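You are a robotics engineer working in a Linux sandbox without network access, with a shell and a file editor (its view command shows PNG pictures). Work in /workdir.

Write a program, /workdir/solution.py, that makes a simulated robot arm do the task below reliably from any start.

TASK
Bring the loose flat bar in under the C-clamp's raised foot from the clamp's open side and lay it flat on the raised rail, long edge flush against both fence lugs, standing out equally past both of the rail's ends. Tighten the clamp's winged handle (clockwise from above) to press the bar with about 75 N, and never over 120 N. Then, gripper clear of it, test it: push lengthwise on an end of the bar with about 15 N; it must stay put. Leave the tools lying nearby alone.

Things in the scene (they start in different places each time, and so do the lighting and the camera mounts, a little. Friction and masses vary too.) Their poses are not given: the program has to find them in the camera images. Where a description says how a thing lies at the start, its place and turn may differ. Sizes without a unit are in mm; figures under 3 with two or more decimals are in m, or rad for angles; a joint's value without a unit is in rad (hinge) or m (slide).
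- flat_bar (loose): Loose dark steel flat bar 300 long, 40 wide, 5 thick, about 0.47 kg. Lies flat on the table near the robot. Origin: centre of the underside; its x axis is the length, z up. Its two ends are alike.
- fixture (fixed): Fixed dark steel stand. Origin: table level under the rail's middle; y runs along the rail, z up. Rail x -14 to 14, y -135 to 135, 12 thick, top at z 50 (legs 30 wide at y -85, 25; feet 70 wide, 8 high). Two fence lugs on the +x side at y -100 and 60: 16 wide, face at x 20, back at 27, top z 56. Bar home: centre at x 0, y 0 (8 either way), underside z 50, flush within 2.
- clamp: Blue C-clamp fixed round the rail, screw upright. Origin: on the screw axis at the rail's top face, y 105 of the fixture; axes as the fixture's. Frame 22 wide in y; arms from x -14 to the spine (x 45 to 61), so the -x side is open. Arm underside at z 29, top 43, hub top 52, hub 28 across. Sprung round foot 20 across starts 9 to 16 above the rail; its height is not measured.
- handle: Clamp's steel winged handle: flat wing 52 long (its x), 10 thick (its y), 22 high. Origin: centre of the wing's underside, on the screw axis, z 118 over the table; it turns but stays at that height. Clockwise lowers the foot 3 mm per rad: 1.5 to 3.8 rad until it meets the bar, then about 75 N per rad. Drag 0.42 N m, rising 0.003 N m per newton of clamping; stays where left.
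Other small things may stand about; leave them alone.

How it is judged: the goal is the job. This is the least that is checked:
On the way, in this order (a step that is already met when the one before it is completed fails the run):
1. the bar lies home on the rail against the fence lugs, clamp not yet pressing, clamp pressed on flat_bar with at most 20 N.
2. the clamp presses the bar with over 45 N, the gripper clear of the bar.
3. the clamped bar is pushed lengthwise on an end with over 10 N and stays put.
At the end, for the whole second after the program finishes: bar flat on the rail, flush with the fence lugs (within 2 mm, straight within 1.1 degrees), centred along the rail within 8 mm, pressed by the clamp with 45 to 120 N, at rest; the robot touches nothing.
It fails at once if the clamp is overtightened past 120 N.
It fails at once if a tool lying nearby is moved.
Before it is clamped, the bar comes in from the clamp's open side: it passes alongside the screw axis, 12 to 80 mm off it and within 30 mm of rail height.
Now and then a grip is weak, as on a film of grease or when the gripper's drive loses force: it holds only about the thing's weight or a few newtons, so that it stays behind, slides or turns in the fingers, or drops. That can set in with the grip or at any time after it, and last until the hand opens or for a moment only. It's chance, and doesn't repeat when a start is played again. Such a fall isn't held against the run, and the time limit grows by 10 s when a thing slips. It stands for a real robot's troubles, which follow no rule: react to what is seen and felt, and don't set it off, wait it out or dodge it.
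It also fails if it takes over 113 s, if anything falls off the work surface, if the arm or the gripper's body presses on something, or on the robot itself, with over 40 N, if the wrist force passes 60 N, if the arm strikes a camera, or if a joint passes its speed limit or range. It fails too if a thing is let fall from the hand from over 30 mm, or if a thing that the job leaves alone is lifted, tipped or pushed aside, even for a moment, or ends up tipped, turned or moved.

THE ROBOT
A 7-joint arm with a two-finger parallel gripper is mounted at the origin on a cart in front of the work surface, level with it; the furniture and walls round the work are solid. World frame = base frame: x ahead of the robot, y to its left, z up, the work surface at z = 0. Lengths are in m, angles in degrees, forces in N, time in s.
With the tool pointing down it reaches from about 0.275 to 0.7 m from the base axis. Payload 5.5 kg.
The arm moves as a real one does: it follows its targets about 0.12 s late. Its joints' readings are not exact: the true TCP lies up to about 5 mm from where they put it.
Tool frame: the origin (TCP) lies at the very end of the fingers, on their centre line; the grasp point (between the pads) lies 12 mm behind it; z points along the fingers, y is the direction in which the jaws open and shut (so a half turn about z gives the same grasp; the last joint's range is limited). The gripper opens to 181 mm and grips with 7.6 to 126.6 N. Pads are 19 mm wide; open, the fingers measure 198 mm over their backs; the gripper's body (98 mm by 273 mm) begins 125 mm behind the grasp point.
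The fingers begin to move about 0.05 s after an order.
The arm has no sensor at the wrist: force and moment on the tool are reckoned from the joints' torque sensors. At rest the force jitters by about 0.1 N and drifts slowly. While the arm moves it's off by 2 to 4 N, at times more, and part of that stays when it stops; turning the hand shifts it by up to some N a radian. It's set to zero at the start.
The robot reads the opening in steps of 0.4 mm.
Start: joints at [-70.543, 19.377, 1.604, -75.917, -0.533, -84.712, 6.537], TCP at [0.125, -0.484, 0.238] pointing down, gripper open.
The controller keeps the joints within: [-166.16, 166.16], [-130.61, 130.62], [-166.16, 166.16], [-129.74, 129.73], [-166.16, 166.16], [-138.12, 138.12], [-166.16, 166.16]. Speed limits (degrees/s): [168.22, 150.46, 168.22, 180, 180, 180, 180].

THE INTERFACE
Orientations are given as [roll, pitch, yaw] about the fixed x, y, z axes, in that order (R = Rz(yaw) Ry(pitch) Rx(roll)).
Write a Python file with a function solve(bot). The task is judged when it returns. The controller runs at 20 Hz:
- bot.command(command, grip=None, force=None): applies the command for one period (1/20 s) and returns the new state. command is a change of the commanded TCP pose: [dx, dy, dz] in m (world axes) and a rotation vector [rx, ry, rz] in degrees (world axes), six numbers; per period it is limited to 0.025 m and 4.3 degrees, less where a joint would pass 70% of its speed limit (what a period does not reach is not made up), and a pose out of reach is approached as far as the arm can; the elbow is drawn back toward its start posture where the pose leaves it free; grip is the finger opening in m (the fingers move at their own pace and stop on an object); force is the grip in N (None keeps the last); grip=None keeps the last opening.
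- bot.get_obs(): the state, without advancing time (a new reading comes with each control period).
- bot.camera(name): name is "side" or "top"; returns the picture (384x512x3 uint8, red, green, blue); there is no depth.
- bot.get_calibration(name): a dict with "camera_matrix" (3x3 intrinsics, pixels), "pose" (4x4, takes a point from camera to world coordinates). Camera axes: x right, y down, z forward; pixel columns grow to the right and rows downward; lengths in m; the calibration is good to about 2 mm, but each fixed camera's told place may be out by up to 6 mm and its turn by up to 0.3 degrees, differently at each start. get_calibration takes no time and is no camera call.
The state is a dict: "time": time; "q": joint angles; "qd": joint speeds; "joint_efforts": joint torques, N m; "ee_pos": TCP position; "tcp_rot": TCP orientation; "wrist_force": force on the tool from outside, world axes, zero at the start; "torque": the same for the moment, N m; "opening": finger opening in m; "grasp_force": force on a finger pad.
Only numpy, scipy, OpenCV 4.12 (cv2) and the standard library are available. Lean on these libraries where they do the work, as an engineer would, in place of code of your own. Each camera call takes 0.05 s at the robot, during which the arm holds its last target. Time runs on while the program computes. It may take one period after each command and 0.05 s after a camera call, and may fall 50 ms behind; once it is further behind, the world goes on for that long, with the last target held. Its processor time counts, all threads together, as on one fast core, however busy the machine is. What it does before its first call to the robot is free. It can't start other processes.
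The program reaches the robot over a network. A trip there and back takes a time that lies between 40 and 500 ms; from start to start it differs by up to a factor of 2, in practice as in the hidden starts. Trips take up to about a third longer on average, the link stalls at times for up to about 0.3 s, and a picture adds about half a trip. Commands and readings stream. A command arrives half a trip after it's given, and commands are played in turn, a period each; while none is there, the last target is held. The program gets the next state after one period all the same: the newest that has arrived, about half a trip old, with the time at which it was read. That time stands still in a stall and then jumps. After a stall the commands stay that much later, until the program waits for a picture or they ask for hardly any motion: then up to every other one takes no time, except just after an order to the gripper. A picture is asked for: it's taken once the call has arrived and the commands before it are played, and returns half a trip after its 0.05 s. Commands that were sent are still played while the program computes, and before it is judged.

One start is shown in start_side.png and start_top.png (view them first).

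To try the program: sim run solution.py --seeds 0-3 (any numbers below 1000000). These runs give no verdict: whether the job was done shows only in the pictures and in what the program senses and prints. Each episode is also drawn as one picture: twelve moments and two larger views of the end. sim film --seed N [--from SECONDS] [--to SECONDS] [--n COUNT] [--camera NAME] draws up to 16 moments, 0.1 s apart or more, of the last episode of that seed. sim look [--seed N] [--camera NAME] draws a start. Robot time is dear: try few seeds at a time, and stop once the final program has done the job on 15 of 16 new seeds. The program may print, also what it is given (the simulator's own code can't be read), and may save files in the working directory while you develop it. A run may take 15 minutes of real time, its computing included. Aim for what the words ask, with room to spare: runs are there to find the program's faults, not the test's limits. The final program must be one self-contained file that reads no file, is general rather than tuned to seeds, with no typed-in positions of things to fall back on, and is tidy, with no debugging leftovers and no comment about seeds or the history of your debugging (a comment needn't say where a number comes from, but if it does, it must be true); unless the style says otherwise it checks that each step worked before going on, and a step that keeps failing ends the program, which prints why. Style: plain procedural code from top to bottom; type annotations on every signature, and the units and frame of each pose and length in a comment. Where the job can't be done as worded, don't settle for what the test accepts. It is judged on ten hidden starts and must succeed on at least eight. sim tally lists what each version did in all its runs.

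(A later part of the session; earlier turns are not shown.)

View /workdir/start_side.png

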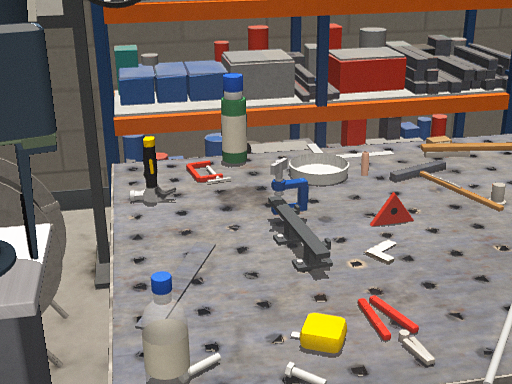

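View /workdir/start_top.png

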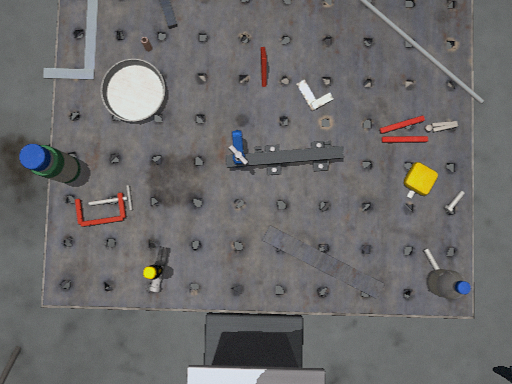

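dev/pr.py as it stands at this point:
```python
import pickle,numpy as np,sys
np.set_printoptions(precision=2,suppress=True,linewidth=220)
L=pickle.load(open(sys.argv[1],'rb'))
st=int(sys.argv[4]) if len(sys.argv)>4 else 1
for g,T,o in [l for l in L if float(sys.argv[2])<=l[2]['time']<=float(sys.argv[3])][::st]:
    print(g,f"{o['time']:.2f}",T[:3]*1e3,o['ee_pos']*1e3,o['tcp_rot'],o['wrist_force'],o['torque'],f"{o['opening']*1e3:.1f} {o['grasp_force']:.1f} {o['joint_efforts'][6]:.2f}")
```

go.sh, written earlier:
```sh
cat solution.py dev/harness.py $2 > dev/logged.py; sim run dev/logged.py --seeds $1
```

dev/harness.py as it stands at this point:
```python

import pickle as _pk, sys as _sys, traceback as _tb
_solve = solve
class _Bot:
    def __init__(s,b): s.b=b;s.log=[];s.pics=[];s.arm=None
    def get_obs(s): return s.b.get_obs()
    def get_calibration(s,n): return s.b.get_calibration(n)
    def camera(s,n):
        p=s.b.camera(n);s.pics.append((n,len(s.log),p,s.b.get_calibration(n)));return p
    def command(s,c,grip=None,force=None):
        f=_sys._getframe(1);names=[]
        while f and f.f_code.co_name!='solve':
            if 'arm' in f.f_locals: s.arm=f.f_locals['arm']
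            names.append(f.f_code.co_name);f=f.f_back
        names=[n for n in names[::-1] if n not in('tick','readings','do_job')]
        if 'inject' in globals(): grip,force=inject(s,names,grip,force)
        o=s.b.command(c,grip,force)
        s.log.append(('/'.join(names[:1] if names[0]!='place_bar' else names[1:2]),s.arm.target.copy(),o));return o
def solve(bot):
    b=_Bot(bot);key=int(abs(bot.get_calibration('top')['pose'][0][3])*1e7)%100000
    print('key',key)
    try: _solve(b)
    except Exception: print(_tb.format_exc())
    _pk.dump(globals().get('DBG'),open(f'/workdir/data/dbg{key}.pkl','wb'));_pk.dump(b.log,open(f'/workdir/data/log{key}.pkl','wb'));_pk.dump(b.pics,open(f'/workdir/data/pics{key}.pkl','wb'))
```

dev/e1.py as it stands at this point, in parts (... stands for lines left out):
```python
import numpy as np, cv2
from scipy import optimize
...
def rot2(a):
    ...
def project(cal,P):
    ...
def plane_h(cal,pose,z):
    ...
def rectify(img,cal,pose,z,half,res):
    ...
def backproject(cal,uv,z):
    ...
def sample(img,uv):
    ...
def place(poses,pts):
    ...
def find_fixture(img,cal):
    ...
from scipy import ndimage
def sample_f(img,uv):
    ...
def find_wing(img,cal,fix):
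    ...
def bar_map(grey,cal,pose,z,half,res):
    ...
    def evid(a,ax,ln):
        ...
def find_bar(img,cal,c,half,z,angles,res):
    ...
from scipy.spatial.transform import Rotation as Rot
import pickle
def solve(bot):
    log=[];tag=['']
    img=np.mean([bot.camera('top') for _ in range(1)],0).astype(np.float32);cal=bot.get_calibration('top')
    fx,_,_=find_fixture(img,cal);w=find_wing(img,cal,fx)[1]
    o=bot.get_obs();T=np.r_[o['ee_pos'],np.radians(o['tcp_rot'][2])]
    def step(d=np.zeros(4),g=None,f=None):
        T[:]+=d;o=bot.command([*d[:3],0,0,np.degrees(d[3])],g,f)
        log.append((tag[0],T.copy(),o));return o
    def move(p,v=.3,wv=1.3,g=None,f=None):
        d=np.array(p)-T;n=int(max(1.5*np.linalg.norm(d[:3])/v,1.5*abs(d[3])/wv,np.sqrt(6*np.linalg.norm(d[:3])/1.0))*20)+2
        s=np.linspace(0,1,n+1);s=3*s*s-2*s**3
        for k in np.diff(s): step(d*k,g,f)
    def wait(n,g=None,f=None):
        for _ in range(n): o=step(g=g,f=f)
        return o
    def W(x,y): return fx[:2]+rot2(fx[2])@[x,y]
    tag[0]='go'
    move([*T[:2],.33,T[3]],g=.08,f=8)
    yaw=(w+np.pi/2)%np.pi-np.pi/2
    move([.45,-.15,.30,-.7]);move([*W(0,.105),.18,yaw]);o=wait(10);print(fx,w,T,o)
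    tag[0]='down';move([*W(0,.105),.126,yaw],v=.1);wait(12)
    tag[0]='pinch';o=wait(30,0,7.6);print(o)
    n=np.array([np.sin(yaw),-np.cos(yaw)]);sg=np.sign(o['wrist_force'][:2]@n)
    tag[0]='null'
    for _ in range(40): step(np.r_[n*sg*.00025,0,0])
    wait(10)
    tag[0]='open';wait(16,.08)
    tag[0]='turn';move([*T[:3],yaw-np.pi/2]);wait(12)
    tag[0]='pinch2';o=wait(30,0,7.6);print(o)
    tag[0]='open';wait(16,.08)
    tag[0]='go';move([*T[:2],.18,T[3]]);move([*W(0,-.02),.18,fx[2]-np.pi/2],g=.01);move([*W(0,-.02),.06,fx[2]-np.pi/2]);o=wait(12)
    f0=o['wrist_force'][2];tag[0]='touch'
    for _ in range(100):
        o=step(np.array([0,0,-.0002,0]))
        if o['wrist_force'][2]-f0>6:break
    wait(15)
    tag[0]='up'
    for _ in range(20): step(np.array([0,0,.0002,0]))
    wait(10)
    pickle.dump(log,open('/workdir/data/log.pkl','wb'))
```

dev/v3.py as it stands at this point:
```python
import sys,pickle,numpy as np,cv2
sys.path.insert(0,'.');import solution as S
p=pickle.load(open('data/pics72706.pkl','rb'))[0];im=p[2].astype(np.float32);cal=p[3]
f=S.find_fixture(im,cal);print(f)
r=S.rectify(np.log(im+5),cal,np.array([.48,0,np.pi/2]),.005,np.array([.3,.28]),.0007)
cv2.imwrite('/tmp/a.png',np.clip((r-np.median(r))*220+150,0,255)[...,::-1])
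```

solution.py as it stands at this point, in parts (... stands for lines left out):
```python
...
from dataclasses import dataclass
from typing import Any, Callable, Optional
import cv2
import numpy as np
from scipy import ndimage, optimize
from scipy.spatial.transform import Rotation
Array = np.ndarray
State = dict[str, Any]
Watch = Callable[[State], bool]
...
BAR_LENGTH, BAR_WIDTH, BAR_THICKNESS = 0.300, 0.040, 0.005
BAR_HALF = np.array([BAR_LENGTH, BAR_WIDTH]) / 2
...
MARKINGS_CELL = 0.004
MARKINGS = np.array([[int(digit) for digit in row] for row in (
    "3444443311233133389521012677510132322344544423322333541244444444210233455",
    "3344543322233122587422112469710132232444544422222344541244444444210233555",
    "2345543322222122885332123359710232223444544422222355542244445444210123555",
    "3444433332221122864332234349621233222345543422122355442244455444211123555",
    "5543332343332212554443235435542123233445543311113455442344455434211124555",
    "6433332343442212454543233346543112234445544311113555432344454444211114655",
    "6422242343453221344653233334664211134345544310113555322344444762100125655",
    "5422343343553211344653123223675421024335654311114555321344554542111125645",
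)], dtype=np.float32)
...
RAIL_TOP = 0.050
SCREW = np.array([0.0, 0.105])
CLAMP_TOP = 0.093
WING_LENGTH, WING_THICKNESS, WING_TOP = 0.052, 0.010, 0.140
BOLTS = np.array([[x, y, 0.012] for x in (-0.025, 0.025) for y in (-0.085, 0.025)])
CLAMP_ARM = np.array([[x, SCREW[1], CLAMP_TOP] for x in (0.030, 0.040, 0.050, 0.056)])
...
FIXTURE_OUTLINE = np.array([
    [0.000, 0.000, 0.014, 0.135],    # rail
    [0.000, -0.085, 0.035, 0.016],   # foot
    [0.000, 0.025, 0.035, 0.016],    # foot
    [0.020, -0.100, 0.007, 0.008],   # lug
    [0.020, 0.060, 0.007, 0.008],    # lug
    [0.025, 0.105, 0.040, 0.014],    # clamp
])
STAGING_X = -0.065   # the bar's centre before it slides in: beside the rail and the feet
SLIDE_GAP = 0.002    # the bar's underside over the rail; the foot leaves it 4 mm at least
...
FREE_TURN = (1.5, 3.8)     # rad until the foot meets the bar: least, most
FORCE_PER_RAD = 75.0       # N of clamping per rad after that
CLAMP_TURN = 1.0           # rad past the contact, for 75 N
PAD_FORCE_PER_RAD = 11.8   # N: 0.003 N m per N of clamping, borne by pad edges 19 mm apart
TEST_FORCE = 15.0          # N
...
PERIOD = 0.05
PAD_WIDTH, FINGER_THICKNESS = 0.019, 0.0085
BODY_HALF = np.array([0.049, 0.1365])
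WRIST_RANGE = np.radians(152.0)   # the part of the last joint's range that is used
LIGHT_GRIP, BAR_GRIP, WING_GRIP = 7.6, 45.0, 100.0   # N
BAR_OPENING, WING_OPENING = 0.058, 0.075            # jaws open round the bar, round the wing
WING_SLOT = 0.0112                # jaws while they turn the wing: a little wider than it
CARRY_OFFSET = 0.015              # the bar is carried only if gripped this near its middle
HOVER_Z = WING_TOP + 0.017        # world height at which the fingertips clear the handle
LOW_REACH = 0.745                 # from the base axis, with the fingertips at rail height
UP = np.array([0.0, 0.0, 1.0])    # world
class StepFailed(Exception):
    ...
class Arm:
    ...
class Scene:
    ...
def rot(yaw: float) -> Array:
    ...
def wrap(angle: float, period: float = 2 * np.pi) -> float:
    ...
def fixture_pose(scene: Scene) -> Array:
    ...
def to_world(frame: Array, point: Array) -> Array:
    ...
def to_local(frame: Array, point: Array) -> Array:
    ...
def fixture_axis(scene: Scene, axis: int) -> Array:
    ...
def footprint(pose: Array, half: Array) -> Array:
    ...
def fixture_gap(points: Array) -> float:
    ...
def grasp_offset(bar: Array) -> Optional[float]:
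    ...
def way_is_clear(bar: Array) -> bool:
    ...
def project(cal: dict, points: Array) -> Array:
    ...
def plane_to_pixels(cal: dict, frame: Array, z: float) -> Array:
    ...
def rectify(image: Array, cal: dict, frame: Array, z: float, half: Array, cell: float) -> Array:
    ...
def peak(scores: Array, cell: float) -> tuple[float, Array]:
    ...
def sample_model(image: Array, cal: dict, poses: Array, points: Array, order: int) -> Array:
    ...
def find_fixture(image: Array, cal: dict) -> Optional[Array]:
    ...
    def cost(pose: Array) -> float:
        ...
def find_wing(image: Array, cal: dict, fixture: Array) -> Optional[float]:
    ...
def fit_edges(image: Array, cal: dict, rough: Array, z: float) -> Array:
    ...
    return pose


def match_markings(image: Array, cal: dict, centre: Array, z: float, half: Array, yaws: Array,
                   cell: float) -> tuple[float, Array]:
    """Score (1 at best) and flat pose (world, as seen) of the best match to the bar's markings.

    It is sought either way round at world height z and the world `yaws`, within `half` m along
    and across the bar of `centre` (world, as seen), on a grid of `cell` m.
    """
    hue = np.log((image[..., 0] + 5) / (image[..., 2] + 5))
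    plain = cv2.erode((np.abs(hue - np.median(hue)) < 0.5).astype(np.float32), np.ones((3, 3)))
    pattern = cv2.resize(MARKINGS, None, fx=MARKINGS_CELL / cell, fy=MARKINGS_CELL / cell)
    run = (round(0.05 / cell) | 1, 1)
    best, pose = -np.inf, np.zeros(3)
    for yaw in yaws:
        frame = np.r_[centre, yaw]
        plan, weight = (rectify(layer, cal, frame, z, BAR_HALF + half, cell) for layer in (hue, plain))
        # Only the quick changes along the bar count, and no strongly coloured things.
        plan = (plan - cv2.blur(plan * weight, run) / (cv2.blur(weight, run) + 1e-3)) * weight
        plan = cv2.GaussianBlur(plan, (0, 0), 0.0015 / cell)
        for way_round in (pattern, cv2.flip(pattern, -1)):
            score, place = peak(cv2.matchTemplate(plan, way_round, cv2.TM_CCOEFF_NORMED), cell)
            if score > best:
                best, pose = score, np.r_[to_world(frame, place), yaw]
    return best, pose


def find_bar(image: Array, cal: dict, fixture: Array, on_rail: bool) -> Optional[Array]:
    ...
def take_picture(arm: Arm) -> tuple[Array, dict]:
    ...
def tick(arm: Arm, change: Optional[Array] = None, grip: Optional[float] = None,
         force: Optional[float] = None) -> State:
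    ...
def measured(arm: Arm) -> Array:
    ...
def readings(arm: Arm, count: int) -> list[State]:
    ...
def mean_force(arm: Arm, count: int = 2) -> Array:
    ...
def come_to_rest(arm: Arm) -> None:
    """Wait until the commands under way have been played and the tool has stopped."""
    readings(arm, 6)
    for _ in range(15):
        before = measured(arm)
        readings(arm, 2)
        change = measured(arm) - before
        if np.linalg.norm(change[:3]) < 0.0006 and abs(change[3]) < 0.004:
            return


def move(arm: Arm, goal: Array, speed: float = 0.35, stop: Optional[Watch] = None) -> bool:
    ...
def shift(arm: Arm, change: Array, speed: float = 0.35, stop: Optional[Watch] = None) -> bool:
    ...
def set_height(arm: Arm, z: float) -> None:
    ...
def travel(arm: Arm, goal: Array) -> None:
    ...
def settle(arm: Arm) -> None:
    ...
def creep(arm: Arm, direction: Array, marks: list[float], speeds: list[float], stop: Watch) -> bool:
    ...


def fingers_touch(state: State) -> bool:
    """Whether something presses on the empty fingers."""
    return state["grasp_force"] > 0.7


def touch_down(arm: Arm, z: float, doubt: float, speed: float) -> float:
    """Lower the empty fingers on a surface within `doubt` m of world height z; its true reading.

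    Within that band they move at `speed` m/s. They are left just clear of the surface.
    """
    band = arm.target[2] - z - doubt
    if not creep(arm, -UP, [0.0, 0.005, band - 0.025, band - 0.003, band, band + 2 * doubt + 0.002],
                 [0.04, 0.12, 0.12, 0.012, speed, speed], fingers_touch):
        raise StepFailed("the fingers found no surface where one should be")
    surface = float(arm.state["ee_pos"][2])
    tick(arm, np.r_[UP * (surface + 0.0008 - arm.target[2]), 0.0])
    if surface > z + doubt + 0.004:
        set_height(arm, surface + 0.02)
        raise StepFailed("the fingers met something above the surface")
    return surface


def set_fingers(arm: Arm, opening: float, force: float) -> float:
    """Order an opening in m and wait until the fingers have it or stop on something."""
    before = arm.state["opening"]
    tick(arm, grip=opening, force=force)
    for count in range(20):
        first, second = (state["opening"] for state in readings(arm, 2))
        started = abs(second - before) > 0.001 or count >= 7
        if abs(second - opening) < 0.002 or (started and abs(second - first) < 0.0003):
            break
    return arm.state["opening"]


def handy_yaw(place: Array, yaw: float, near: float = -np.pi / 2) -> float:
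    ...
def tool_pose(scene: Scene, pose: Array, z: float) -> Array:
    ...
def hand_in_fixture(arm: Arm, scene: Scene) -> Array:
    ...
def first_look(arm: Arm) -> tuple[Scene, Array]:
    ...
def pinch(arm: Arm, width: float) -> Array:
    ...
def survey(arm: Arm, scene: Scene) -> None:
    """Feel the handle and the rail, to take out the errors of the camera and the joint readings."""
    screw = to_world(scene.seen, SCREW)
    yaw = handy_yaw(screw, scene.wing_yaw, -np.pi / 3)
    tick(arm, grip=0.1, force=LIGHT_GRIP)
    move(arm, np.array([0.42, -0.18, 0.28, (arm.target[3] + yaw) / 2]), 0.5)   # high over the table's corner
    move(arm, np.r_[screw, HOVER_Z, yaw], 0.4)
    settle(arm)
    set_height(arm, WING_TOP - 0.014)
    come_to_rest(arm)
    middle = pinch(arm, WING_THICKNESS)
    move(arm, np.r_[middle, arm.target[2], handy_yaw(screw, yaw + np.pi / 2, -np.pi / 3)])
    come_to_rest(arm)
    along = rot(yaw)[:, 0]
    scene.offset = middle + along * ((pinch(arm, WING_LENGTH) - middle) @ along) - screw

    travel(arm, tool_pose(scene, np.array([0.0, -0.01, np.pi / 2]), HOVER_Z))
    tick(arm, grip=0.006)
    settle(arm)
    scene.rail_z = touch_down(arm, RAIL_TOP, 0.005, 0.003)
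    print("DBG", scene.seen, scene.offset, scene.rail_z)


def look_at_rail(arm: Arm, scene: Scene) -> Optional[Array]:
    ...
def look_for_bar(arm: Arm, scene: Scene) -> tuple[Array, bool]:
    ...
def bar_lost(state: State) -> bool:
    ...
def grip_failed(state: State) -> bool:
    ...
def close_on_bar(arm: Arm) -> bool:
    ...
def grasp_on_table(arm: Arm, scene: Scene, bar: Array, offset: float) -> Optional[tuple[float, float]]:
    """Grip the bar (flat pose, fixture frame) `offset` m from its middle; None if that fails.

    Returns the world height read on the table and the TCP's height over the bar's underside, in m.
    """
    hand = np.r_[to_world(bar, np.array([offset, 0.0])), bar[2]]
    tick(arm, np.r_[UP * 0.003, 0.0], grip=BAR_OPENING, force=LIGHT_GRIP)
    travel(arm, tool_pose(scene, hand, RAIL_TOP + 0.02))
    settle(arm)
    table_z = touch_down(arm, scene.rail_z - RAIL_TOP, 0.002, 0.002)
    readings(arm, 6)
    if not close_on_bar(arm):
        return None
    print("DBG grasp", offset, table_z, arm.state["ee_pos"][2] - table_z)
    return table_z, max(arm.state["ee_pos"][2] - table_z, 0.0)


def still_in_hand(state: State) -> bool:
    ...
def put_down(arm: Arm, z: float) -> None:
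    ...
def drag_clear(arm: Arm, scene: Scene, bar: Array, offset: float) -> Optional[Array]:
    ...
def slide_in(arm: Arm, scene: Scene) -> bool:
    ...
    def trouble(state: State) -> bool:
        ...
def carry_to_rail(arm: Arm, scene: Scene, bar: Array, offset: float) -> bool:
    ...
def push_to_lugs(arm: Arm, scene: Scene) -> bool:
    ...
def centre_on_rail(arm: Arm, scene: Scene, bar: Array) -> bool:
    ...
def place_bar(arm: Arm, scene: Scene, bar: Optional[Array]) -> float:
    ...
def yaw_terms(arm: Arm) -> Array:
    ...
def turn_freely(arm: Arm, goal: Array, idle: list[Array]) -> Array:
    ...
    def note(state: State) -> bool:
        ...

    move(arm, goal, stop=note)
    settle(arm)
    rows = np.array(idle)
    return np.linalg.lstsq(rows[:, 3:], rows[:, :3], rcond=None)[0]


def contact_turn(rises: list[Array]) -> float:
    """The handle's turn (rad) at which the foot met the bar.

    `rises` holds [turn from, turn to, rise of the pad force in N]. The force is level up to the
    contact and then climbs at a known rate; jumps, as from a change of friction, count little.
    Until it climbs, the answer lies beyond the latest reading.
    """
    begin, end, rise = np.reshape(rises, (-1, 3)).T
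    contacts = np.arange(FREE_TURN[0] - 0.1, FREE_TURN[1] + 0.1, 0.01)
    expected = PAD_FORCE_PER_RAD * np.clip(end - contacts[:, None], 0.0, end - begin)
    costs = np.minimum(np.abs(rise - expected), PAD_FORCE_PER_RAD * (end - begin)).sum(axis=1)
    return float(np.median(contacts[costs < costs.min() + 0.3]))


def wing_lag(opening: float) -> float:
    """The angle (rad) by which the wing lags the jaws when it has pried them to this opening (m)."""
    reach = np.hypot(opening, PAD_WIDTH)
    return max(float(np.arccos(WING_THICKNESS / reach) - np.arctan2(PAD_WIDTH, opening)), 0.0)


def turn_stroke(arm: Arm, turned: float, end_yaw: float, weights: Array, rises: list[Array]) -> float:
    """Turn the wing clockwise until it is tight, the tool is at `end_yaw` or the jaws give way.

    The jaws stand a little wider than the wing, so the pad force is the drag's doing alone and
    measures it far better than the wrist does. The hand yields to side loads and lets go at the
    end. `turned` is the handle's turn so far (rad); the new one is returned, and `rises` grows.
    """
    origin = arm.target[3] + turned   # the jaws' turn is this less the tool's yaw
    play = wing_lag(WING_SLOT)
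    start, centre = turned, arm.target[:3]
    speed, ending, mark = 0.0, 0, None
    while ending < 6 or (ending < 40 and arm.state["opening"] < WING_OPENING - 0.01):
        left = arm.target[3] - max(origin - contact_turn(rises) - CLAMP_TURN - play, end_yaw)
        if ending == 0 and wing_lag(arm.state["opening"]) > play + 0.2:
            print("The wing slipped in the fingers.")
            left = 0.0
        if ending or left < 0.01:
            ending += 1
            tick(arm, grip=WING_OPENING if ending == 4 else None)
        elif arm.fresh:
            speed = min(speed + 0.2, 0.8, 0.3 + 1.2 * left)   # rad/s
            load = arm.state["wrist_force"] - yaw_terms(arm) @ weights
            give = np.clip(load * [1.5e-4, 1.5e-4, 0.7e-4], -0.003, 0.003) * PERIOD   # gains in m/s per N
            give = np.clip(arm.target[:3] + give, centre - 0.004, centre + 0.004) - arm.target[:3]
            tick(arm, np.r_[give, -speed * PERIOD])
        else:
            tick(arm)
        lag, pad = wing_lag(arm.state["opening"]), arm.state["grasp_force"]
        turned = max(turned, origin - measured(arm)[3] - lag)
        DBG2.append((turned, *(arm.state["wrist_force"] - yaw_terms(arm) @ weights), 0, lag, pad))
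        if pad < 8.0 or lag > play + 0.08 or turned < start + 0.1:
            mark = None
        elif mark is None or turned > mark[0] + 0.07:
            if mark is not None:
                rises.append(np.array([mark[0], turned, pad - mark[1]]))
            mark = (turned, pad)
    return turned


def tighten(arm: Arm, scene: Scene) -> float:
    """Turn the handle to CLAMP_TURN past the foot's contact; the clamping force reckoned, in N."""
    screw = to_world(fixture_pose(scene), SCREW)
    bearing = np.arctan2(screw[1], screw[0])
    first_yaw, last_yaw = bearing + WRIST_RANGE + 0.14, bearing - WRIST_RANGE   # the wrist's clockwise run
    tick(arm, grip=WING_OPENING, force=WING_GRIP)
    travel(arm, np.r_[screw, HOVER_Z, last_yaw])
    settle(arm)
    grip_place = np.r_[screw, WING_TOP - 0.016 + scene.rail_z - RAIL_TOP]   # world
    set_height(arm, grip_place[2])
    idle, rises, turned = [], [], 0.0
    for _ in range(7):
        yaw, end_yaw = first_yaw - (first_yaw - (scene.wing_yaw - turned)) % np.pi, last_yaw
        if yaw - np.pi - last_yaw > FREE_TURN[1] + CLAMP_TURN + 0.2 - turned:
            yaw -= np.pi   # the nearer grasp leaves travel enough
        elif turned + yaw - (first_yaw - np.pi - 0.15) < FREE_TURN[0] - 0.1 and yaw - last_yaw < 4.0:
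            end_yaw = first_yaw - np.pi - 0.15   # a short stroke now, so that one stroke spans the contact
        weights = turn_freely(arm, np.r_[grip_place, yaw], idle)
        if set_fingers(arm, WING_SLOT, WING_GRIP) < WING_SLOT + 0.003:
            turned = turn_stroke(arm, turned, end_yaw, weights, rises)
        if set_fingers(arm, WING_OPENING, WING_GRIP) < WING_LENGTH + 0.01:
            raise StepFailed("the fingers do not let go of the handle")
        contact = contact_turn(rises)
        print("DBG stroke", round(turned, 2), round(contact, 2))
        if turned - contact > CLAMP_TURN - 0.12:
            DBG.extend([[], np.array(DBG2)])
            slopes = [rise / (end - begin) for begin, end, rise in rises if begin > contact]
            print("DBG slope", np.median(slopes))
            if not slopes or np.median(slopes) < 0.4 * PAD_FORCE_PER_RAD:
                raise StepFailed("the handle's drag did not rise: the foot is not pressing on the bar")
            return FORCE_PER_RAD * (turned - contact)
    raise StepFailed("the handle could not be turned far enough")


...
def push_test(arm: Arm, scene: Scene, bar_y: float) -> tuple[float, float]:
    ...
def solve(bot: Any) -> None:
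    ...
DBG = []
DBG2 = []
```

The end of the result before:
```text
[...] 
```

```bash
cd /workdir; python3 - <<'E'
s=open('solution.py').read()
def cut(a,b,new):
    global s
    i=s.index(a);j=s.index(b,i);s=s[:i]+new+s[j:]
def rep(a,b,n=1):
    global s
    assert s.count(a)==n,(a,s.count(a));s=s.replace(a,b)
cut("def contact_turn(","def wing_lag",'''def contact_turn(drags: list[Array]) -> float:
    """The handle's turn (rad) at which the foot met the bar, from readings of [turn, pad force in N].

    The force is level up to the contact and then climbs at a known rate. Its changes are fitted,
    so a jump, as from a change of friction, counts little. Until it climbs, the answer lies
    beyond the latest reading.
    """
    turns, forces = np.reshape(drags, (-1, 2)).T
    contacts = np.arange(FREE_TURN[0] - 0.2, FREE_TURN[1] + 0.1, 0.01)
    expected = PAD_FORCE_PER_RAD * np.clip(turns[1:] - contacts[:, None], 0.0, np.diff(turns))
    costs = np.abs(np.clip(np.diff(forces), 0.0, PAD_FORCE_PER_RAD * np.diff(turns)) - expected).sum(axis=1)
    return float(np.median(contacts[costs < costs.min() + 0.3]))


''')
rep("speed, ending, mark = 0.0, 0, None","speed, ending = 0.0, 0")
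rep("> play + 0.2:","> play + 0.12:")
rep('''            speed = min(speed + 0.2, 0.8, 0.3 + 1.2 * left)   # rad/s
''','''            felt = bool(drags) and drags[-1][0] > max(start, turned - 0.2)   # the drag is being read
            speed = min(speed + 0.2, 0.8 if felt else 0.3, 0.3 + 1.2 * left)   # rad/s
''')
cut("        if pad < 8.0 or lag","    return turned",'''        if pad > 12.0 and lag < play + 0.06 and turned > max(start, drags[-1][0] if drags else 0.0) + 0.07:
            drags.append(np.array([turned, pad]))
''')
cut("            slopes = [rise","                raise StepFailed(\"the handle's drag",'''            turns, forces = np.reshape(drags, (-1, 2)).T
            print("DBG rise", forces[-1] - np.interp(contact, turns, forces))
            if not drags or forces[-1] - np.median(forces[turns < max(contact, turns[0] + 0.1)]) < 4.0:
''')
s=s.replace("rises: list","drags: list").replace("(rises)","(drags)").replace("weights, rises)","weights, drags)").replace("idle, rises,","idle, drags,").replace("and `rises` grows.","and `drags` grows.")
open('solution.py','w').write(s)
E
grep -n rises solution.py; python3 - <<'E'
import sys,pickle,glob,numpy as np
sys.path.insert(0,'.');import solution as S
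for f in sorted(glob.glob('data/dbg*.pkl')):
    D=pickle.load(open(f,'rb'))
    if not D or len(D)<2 or len(D[0]): continue
    d=[]
    for r in D[1]:
        if r[6]>12 and r[5]<.125 and r[0]>(d[-1][0] if d else 0)+.07: d.append(r[[0,6]])
    print(f,round(D[1][-1,0],2),round(S.contact_turn(d),2),S.contact_turn([]).__round__(2))
E
sh dev/go.sh 7 dev/injB.py | grep -i 'stroke\|slip\|ran\|rise\|clamp\|put'; for x in -0.040 -0.016; do (cat dev/injA.py; echo XDROP=$x) > /tmp/i.py; sh dev/go.sh 3 /tmp/i.py; done
```

```text
data/dbg11239.pkl 3.56 2.6 2.6
data/dbg18760.pkl 3.1 2.13 2.6
data/dbg19550.pkl 3.66 2.69 2.6
data/dbg20760.pkl 2.91 1.48 2.6
data/dbg48197.pkl 3.23 2.27 2.6
data/dbg71111.pkl 4.21 3.25 2.6
data/dbg74035.pkl 3.12 2.16 2.6
data/dbg80332.pkl 3.43 2.47 2.6
data/dbg82832.pkl 3.23 2.26 2.6
data/dbg83416.pkl 3.23 2.26 2.6
data/dbg8737.pkl 3.83 2.87 2.6
seed 7: ran (70.95 s, 0.84 s of it while the program computed)
    The wing slipped in the fingers.
    DBG stroke 1.31 2.6
    The wing slipped in the fingers.
    DBG stroke 1.36 2.6
    DBG stroke 2.27 1.31
    DBG rise 10.013279572639565
    The clamp presses with about 72 N.
    The bar stayed put under 14.8 N (the fingers gave 0.3 mm).
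seed 3: ran (83.84 s, 1.39 s of it while the program computed)
  peaks (forces smoothed over 0.04 s; joint_speed as a share of its limit): {'wrist_N': 37.14, 'joint_speed': 0.42}
  printed:
    key 22782
    DBG match False 0.95 [-0.0906 -0.0072  1.5302] [0. 0.] -0.3
    DBG [ 0.53466862 -0.01630017  0.04412056] [0.00147289 0.00929135] 0.04923663271017123
    DBG grasp 0.0 -0.0006467784023791358 1.6612487753158225e-05
    INJ drop
    The bar is not where it should be: looking for it.
    DBG match True 0.44 [ 0.0414 -0.0961  1.8221] [-0.0001  0.002 ] 2.4
    DBG match False 0.96 [-5.6600e-02 -1.1000e-03  1.5563e+00] [0. 0.] -0.3
    DBG grasp -0.003999999999999976 -0.0006345958067181003 0.0005714120606973884
    DBG lugs True 0.0006228706514452807
    DBG match True 0.83 [5.0000e-04 5.0000e-04 1.5699e+00] [-0.    -0.001] -1.05
    The bar is against the lugs, +0.5 mm from the rail's middle.
    DBG stroke 0.34 2.6
    DBG stroke 4.05 3.09
    DBG rise 10.56647974691195
    The clamp presses with about 72 N.
    DBG end 8.877137956997405e-06
    The bar stayed put under 14.9 N (the fingers gave 0.3 mm).
seed 3 drawn, picture: /workdir/pics/film_65_3.png
1 run
seed 3: stopped at 40.18 s: the force at the wrist passed 60 N (40.18 s, 1.36 s of it while the program computed)
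  peaks (forces smoothed over 0.04 s; joint_speed as a share of its limit): {'wrist_N': 62.08, 'joint_speed': 0.41}
  printed:
    key 22782
    DBG match False 0.95 [-0.0906 -0.0072  1.5302] [0. 0.] -0.3
    DBG [ 0.53466862 -0.01630017  0.04412056] [0.00147195 0.00928812] 0.04923255899325433
    DBG grasp 0.0 -0.0006603814054976058 2.61585490307914e-05
    INJ drop
    The bar is not where it should be: looking for it.
    DBG match True 0.43 [ 0.0414 -0.0961  1.8221] [-0.0001  0.002 ] 2.4
    DBG match False 0.68 [-0.0706  0.0034  1.3932] [-0.0001  0.003 ] 1.35
seed 3 drawn, picture: /workdir/pics/film_66_3.png
1 run
```

```bash
cd /workdir; sim film --seed 3 --from 30 --to 40.2 --n 12
```

View /workdir/pics/film_66_3.png

```text
picture: /workdir/pics/part_1_3.png
```

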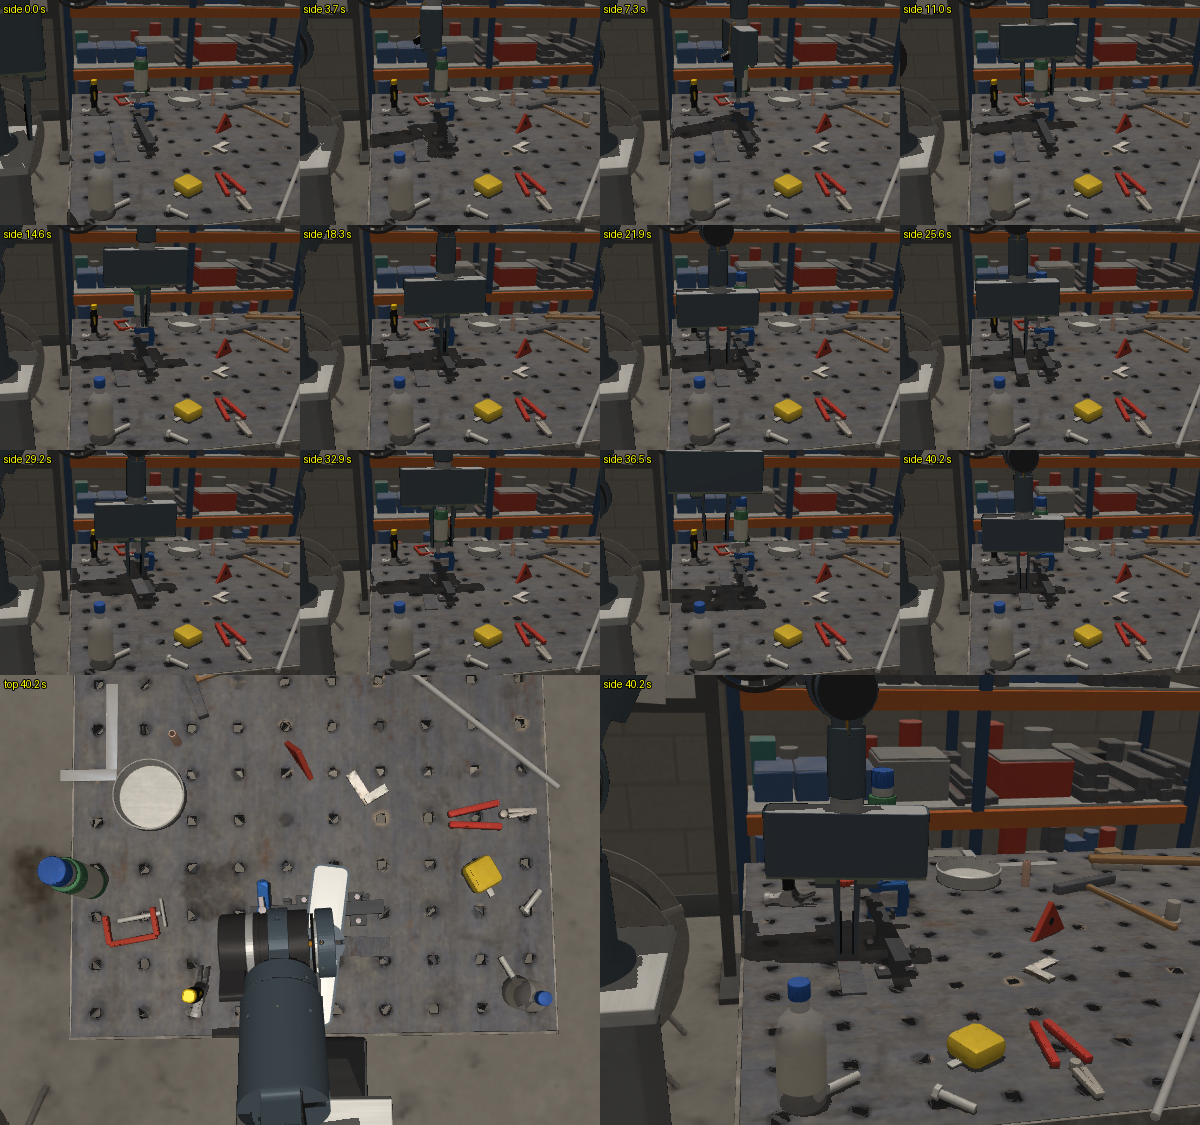

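```bash
cd /workdir; sim film --seed 3 --from 30.5 --to 40.2 --n 12 --camera top
```

View /workdir/pics/part_1_3.png

View /workdir/pics/part_2_3.png

```text
picture: /workdir/pics/part_2_3.png
```

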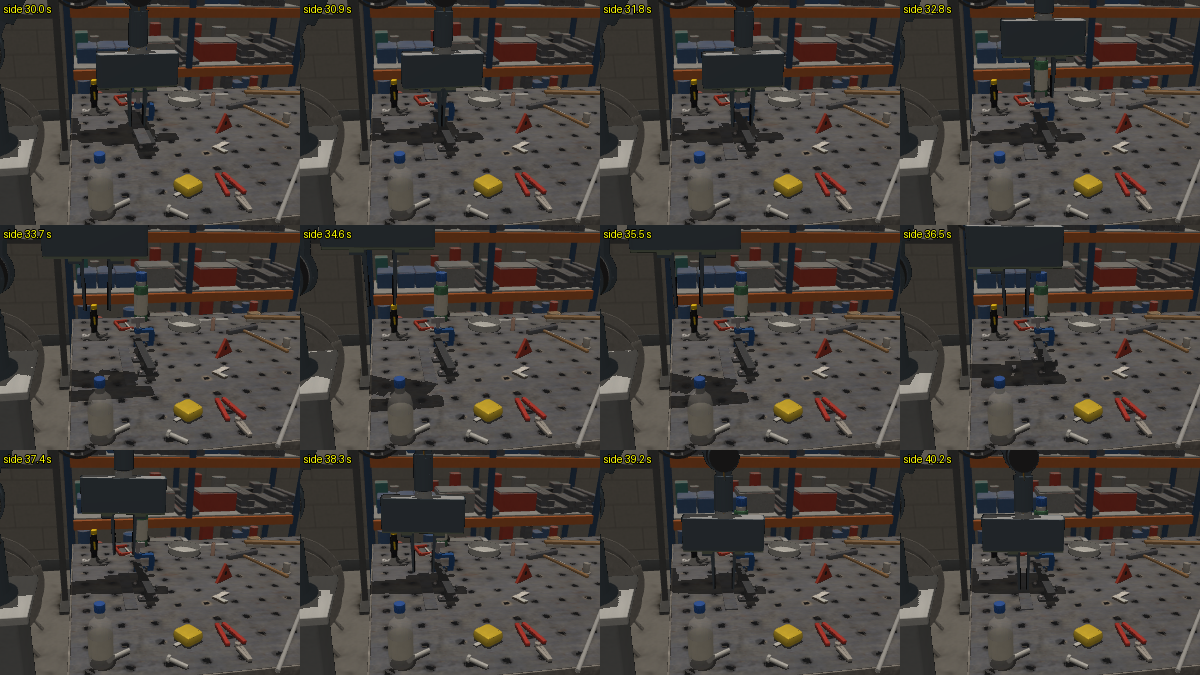

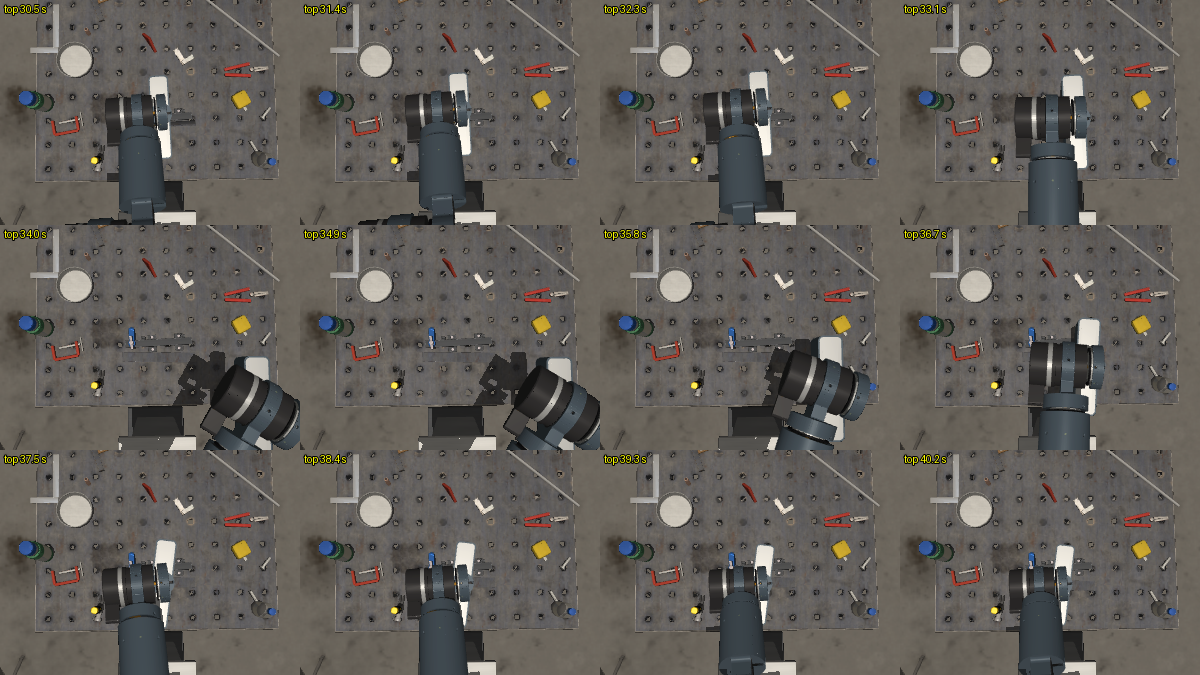

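```bash
cd /workdir; python3 - <<'E'
s=open('dev/harness.py').read()
s=s.replace("s.arm=None\n","s.arm=None;s.f=open('/workdir/data/stream.bin','wb',0)\n")
s=s.replace("s.b.get_calibration(n)));return p","s.b.get_calibration(n)));_pk.dump(s.pics,open('/workdir/data/streampics.pkl','wb'));return p")
s=s.replace("o));return o","o));s.f.write(_pk.dumps(s.log[-1]));return o")
open('dev/harness.py','w').write(s)
E
cat > dev/unstream.py <<'E'
import pickle
f=open('data/stream.bin','rb');L=[]
try:
    while 1:L.append(pickle.load(f))
except Exception: pass
pickle.dump(L,open('data/log.pkl','wb'))
E
sh dev/go.sh 3 /tmp/i.py | tail -12; python3 dev/unstream.py; python3 dev/pr.py data/log.pkl 38.5 41.5 2; python3 - <<'E'
import sys,pickle,numpy as np,cv2
sys.path.insert(0,'.');import solution as S
P=pickle.load(open('data/streampics.pkl','rb'));cal=P[0][3];f=S.find_fixture(P[0][2].astype(np.float32),cal);im=P[1][2].astype(np.float32)
r=S.rectify(np.log(im+5),cal,f+[0,0,np.pi/2],.005,np.array([.22,.15]),.0004)
cv2.imwrite('/tmp/a.png',np.clip((r-np.median(r))*260+150,0,255)[...,::-1].astype(np.uint8))
S.find_bar(im,cal,f,False);S.MARKINGS=S.MARKINGS[::-1].copy();S.find_bar(im,cal,f,False)
E
```

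View /tmp/a.png

```text
  peaks (forces smoothed over 0.04 s; joint_speed as a share of its limit): {'wrist_N': 63.72, 'joint_speed': 0.41}
  printed:
    key 22782
    DBG match False 0.95 [-0.0906 -0.0072  1.5302] [0. 0.] -0.3
    DBG [ 0.53466862 -0.01630017  0.04412056] [0.00147168 0.00933155] 0.04920089066215026
    DBG grasp 0.0 -0.0006299467373052803 -1.2784238545645102e-05
    INJ drop
    The bar is not where it should be: looking for it.
    DBG match True 0.44 [ 0.0414 -0.0961  1.8221] [-0.0001  0.002 ] 2.4
    DBG match False 0.67 [-0.0688  0.0019  1.4289] [-0.0001  0.002 ] 2.4
seed 3 drawn, picture: /workdir/pics/film_67_3.png
1 run
carry_to_rail 38.53 [466.93 -12.04  70.  ] [466.58 -12.65  70.33] [179.89  -0.12 -95.53] [ 0.53 -2.76 -1.62] [-0.11 -0.07  0.04] 57.9 0.0 -0.83
carry_to_rail 38.62 [466.93 -12.04  70.  ] [466.85 -12.74  70.41] [179.97  -0.08 -95.58] [ 0.33 -2.55 -1.23] [-0.11 -0.02  0.04] 57.9 0.0 -0.82
carry_to_rail 38.73 [466.93 -12.04  64.4 ] [466.68 -12.57  70.5 ] [179.99  -0.05 -95.59] [ 0.74 -2.29 -1.48] [-0.08 -0.08  0.06] 57.9 0.0 -0.83
carry_to_rail 38.83 [466.93 -12.04  52.4 ] [466.42 -12.46  70.56] [179.99  -0.03 -95.59] [ 0.43 -2.33 -1.36] [-0.09 -0.05  0.05] 57.9 0.0 -0.82
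carry_to_rail 38.93 [466.93 -12.04  40.4 ] [466.2  -12.43  70.6 ] [179.99  -0.02 -95.59] [-0.41 -2.31 -1.28] [-0.08  0.03  0.04] 57.9 0.0 -0.86
carry_to_rail 39.03 [466.93 -12.04  28.4 ] [468.79 -12.2   69.11] [-179.74    0.04  -95.59] [ 0.86 -2.07  0.75] [-0.09 -0.07  0.03] 57.9 0.0 -0.82
carry_to_rail 39.12 [466.93 -12.04  17.33] [470.51 -12.03  62.03] [-179.56    0.07  -95.59] [ 1.64 -0.63  0.52] [-0.01 -0.12  0.04] 57.9 0.0 -0.84
carry_to_rail 39.23 [466.93 -12.04  10.62] [467.9  -12.23  47.71] [-179.89    0.02  -95.6 ] [-0.17 -1.2  -1.49] [-0.03  0.01  0.02] 57.9 0.0 -0.86
carry_to_rail 39.33 [466.93 -12.04   6.81] [466.78 -12.35  35.68] [179.95  -0.01 -95.6 ] [ 1.04 -0.89 -1.08] [-0.03 -0.07  0.06] 57.9 0.0 -0.82
carry_to_rail 39.43 [466.93 -12.04   4.63] [466.52 -12.36  22.83] [179.9   -0.02 -95.6 ] [ 0.42 -0.97 -1.55] [-0.01 -0.04  0.03] 57.9 0.0 -0.86
carry_to_rail 39.54 [466.93 -12.04   3.37] [465.9  -12.43  13.12] [179.83  -0.03 -95.61] [-0.31 -0.92 -1.02] [-0.05  0.02 -0.  ] 57.9 0.0 -0.87
carry_to_rail 39.62 [466.93 -12.04   2.52] [466.1  -12.42   8.84] [179.86  -0.03 -95.6 ] [-0.5  -1.23  0.58] [-0.11  0.04 -0.01] 57.9 0.0 -0.88
carry_to_rail 39.73 [466.93 -12.04   1.94] [466.81 -12.38   6.12] [179.97  -0.01 -95.61] [-0.13 -1.81  0.27] [-0.13  0.01  0.02] 57.9 0.0 -0.85
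carry_to_rail 39.83 [466.93 -12.04   1.53] [467.22 -12.35   4.85] [-179.96    0.    -95.6 ] [-0.38 -1.78  0.35] [-0.12  0.03 -0.  ] 57.9 0.0 -0.88
carry_to_rail 39.92 [466.93 -12.04   1.25] [467.31 -12.32   3.96] [-179.94    0.01  -95.61] [-1.28 -1.73  0.98] [-0.13  0.1  -0.03] 57.9 0.1 -0.90
carry_to_rail 40.04 [466.93 -12.04   4.36] [467.31 -12.37   3.23] [-179.95    0.    -95.59] [-4.05  0.17 22.36] [0.37 0.29 0.04] 57.9 10.0 -0.84
carry_to_rail 40.13 [466.93 -12.04   4.36] [467.34 -12.39   3.04] [-179.93    0.    -95.59] [-5.21  0.87 28.98] [0.53 0.44 0.06] 57.9 13.0 -0.82
carry_to_rail 40.24 [466.93 -12.04   4.36] [467.37 -12.41   2.91] [-179.91    0.    -95.58] [-5.81  1.5  35.25] [0.67 0.41 0.07] 57.9 15.9 -0.81
carry_to_rail 40.33 [466.93 -12.04   4.36] [467.31 -12.42   2.94] [-179.9    -0.    -95.58] [-3.54  1.93 33.32] [ 0.78 -0.22  0.08] 57.9 15.5 -0.81
carry_to_rail 40.42 [466.93 -12.04   4.36] [467.22 -12.43   3.02] [-179.89   -0.01  -95.57] [-0.77  1.47 29.81] [ 0.72 -0.88  0.09] 57.9 14.2 -0.77
carry_to_rail 40.52 [466.93 -12.04   4.36] [467.13 -12.43   3.09] [-179.89   -0.01  -95.56] [ 1.78  0.93 26.74] [ 0.63 -1.52  0.1 ] 57.9 13.1 -0.77
carry_to_rail 40.62 [466.93 -12.04   4.36] [467.08 -12.42   3.15] [-179.88   -0.01  -95.56] [ 4.03  0.75 23.85] [ 0.58 -2.1   0.11] 58.2 12.1 -0.79
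DBG match False 0.67 [-0.0688  0.0019  1.4289] [-0.0001  0.002 ] 2.4
DBG match False 0.94 [-5.8300e-02 -6.0000e-04  1.5267e+00] [0. 0.] 0.0
```

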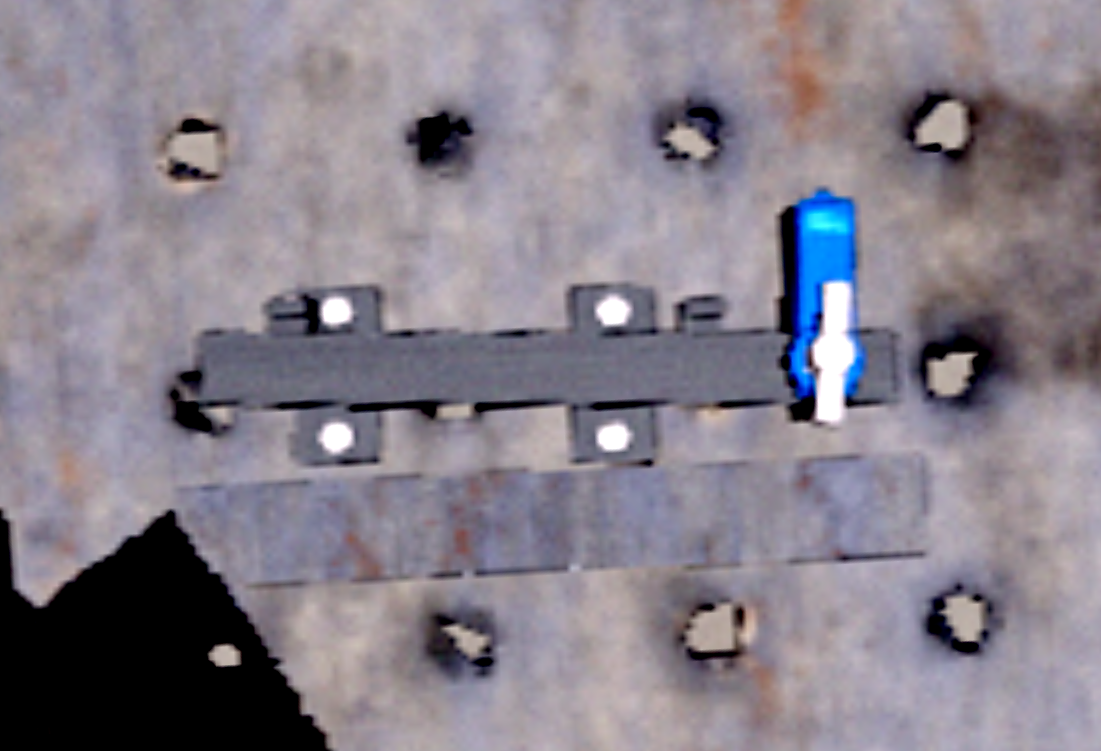

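```bash
cd /workdir; python3 - <<'E'
s=open('solution.py').read()
def cut(a,b,new):
    global s
    i=s.index(a);j=s.index(b,i);s=s[:i]+new+s[j:]
def rep(a,b,n=1):
    global s
    assert s.count(a)==n,(a,s.count(a));s=s.replace(a,b)
rep("(pattern, cv2.flip(pattern, -1)):","(pattern, *(cv2.flip(pattern, axis) for axis in (-1, 0, 1))):")
rep("It is sought either way round at world height z and the world `yaws`, within `half` m along\n    and across the bar of","It is sought either way round and either way up, at world height z and the world `yaws`,\n    within `half` m along and across the bar of")
cut("def touch_down(","def set_fingers",'''def touch_down(arm: Arm, z: float, doubt: float, speed: float) -> Optional[float]:
    """Lower the empty fingers on a surface within `doubt` m of world height z; the height read there.

    Within that band they move at `speed` m/s, and they are left just clear of the surface.
    None, with the fingers raised again, if they meet something higher up or nothing at all.
    """
    band = arm.target[2] - z - doubt
    touched = creep(arm, -UP, [0.0, 0.005, band - 0.027, band - 0.005, band - 0.003, band, band + 2 * doubt + 0.002],
                    [0.04, 0.12, 0.12, 0.012, 0.005, speed, speed], fingers_touch)
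    surface = float(arm.state["ee_pos"][2])
    tick(arm, np.r_[UP * (surface + 0.0008 - arm.target[2]), 0.0])
    if touched and surface < z + doubt + 0.001:
        return surface
    set_height(arm, surface + 0.02)
    return None


''')
rep('''    scene.rail_z = touch_down(arm, RAIL_TOP, 0.005, 0.003)
''','''    rail_z = touch_down(arm, RAIL_TOP, 0.005, 0.003)
    if rail_z is None:
        raise StepFailed("the rail's top was not felt where it should be")
    scene.rail_z = rail_z
''')
rep('''    readings(arm, 6)
    if not close_on_bar(arm):
''','''    readings(arm, 6)
    if table_z is None or not close_on_bar(arm):
''')
open('solution.py','w').write(s)
import pickle,glob,numpy as np,os,time
for f in sorted(glob.glob('data/log[0-9]*.pkl'),key=os.path.getmtime)[-20:]:
    L=pickle.load(open(f,'rb'));P={}
    for g,T,o in L: P[g]=max(P.get(g,0),np.linalg.norm(o['wrist_force']))
    c=[(round(2*b[2]['grasp_force']),round(max(np.linalg.norm(x[2]['wrist_force']) for x in L[i:i+8]))) for i,(a,b) in enumerate(zip(L,L[1:])) if a[0]=='carry_to_rail' and a[2]['opening']>.057>=b[2]['opening']]
    print(f,{k:round(v) for k,v in P.items() if 'look' not in k},c)
E
sh dev/go.sh 3 /tmp/i.py
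```

```text
data/log29461.pkl {'survey': 23, 'drag_clear': 36, 'carry_to_rail': 23, 'push_to_lugs': 11, 'tighten': 18, 'push_test': 13} [(3, 8)]
data/log70279.pkl {'survey': 23, 'carry_to_rail': 31, 'push_to_lugs': 12, 'tighten': 15, 'push_test': 33} [(6, 9)]
data/log62369.pkl {'survey': 18, 'carry_to_rail': 32, 'push_to_lugs': 12, 'tighten': 39, 'push_test': 14} [(5, 15)]
data/log49666.pkl {'survey': 21, 'carry_to_rail': 33, 'push_to_lugs': 10, 'tighten': 22, 'push_test': 20} [(7, 8)]
data/log99770.pkl {'survey': 11, 'carry_to_rail': 42, 'push_to_lugs': 13, 'tighten': 27, 'push_test': 15} [(7, 11)]
data/log73652.pkl {'survey': 13, 'carry_to_rail': 27, 'push_to_lugs': 10, 'tighten': 31, 'push_test': 16} [(5, 14)]
data/log51453.pkl {'survey': 29, 'carry_to_rail': 31, 'push_to_lugs': 10, 'tighten': 23, 'push_test': 17} [(0, 5), (2, 6)]
data/log82832.pkl {'survey': 20, 'carry_to_rail': 35, 'push_to_lugs': 12, 'tighten': 28, 'push_test': 16} [(4, 9)]
data/log11239.pkl {'survey': 25, 'carry_to_rail': 37, 'push_to_lugs': 8, 'tighten': 16, 'push_test': 13} [(5, 9)]
data/log19550.pkl {'survey': 23, 'carry_to_rail': 35, 'push_to_lugs': 13, 'tighten': 31, 'push_test': 16} [(15, 32)]
data/log48197.pkl {'survey': 28, 'carry_to_rail': 36, 'push_to_lugs': 13, 'tighten': 16, 'push_test': 21} [(5, 10)]
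data/log8737.pkl {'survey': 11, 'carry_to_rail': 31, 'push_to_lugs': 13, 'tighten': 32, 'push_test': 15} [(0, 9)]
data/log18760.pkl {'survey': 31, 'carry_to_rail': 20, 'push_to_lugs': 13, 'tighten': 17, 'push_test': 17} [(6, 8)]
data/log80332.pkl {'survey': 22, 'carry_to_rail': 38, 'push_to_lugs': 11, 'tighten': 29, 'push_test': 16} [(0, 14)]
data/log74035.pkl {'survey': 18, 'carry_to_rail': 35, 'push_to_lugs': 12, 'tighten': 20, 'push_test': 18} [(5, 13)]
data/log72706.pkl {} []
data/log83416.pkl {'survey': 21, 'drag_clear': 27, 'carry_to_rail': 17, 'push_to_lugs': 13, 'tighten': 25, 'push_test': 23} [(5, 15)]
data/log71111.pkl {'survey': 19, 'carry_to_rail': 31, 'push_to_lugs': 9, 'tighten': 18, 'push_test': 18} [(0, 7)]
data/log20760.pkl {'survey': 22, 'carry_to_rail': 20, 'push_to_lugs': 11, 'tighten': 35, 'push_test': 17} [(2, 7)]
data/log22782.pkl {'survey': 18, 'carry_to_rail': 37, 'push_to_lugs': 9, 'tighten': 28, 'push_test': 19} [(3, 6), (3, 14)]
seed 3: ran (113.07 s, 3.84 s of it while the program computed)
  peaks (forces smoothed over 0.04 s; joint_speed as a share of its limit): {'wrist_N': 34.18, 'joint_speed': 0.42}
  printed:
    key 22782
    DBG match False 0.95 [-0.0906 -0.0072  1.5302] [0. 0.] -0.3
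    DBG [ 0.53466862 -0.01630017  0.04412056] [0.00145955 0.00932471] 0.049257089041439675
    DBG grasp 0.0 -0.0006381537512867574 -1.0173341334027489e-05
    The bar is not where it should be: looking for it.
    DBG match True 0.47 [-0.0223  0.0398  1.8544] [ 0.    -0.001] 2.25
    DBG match False 0.95 [-0.0986 -0.0069  1.5241] [0. 0.] -0.15
    DBG grasp 0.0 -0.0005429374502898508 0.0010636809820320208
    INJ drop
    The bar is not where it should be: looking for it.
    DBG match True 0.44 [ 0.0394 -0.0966  1.8169] [-0.0001  0.004 ] 2.1
    DBG match False 0.95 [-0.0628 -0.0037  1.5939] [0.    0.001] -0.15
    DBG grasp -0.003999999999999976 -0.0006650443424586865 0.0007396492836039426
    The bar is not where it should be: looking for it.
    DBG match True 0.44 [-0.0167  0.0403  1.7645] [ 0.    -0.003] 0.6
    DBG match False 0.95 [-0.0696 -0.0041  1.5878] [0.    0.001] 0.0
    DBG grasp -0.003999999999999976 -0.0006084949988743246 0.0010130866226897833
    DBG lugs True 0.0006456429754753039
    DBG match True 0.8 [5.0000e-04 5.0000e-04 1.5699e+00] [-0.    -0.001] -1.05
    The bar is against the lugs, +0.5 mm from the rail's middle.
    DBG stroke 0.35 2.6
    DBG stroke 4.05 3.09
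    DBG rise 10.31840764197349
    The clamp presses with about 72 N.
    DBG end -0.0006548154525916616
    The bar stayed put under 14.9 N (the fingers gave 0.2 mm).
seed 3 drawn, picture: /workdir/pics/film_68_3.png
1 run
```

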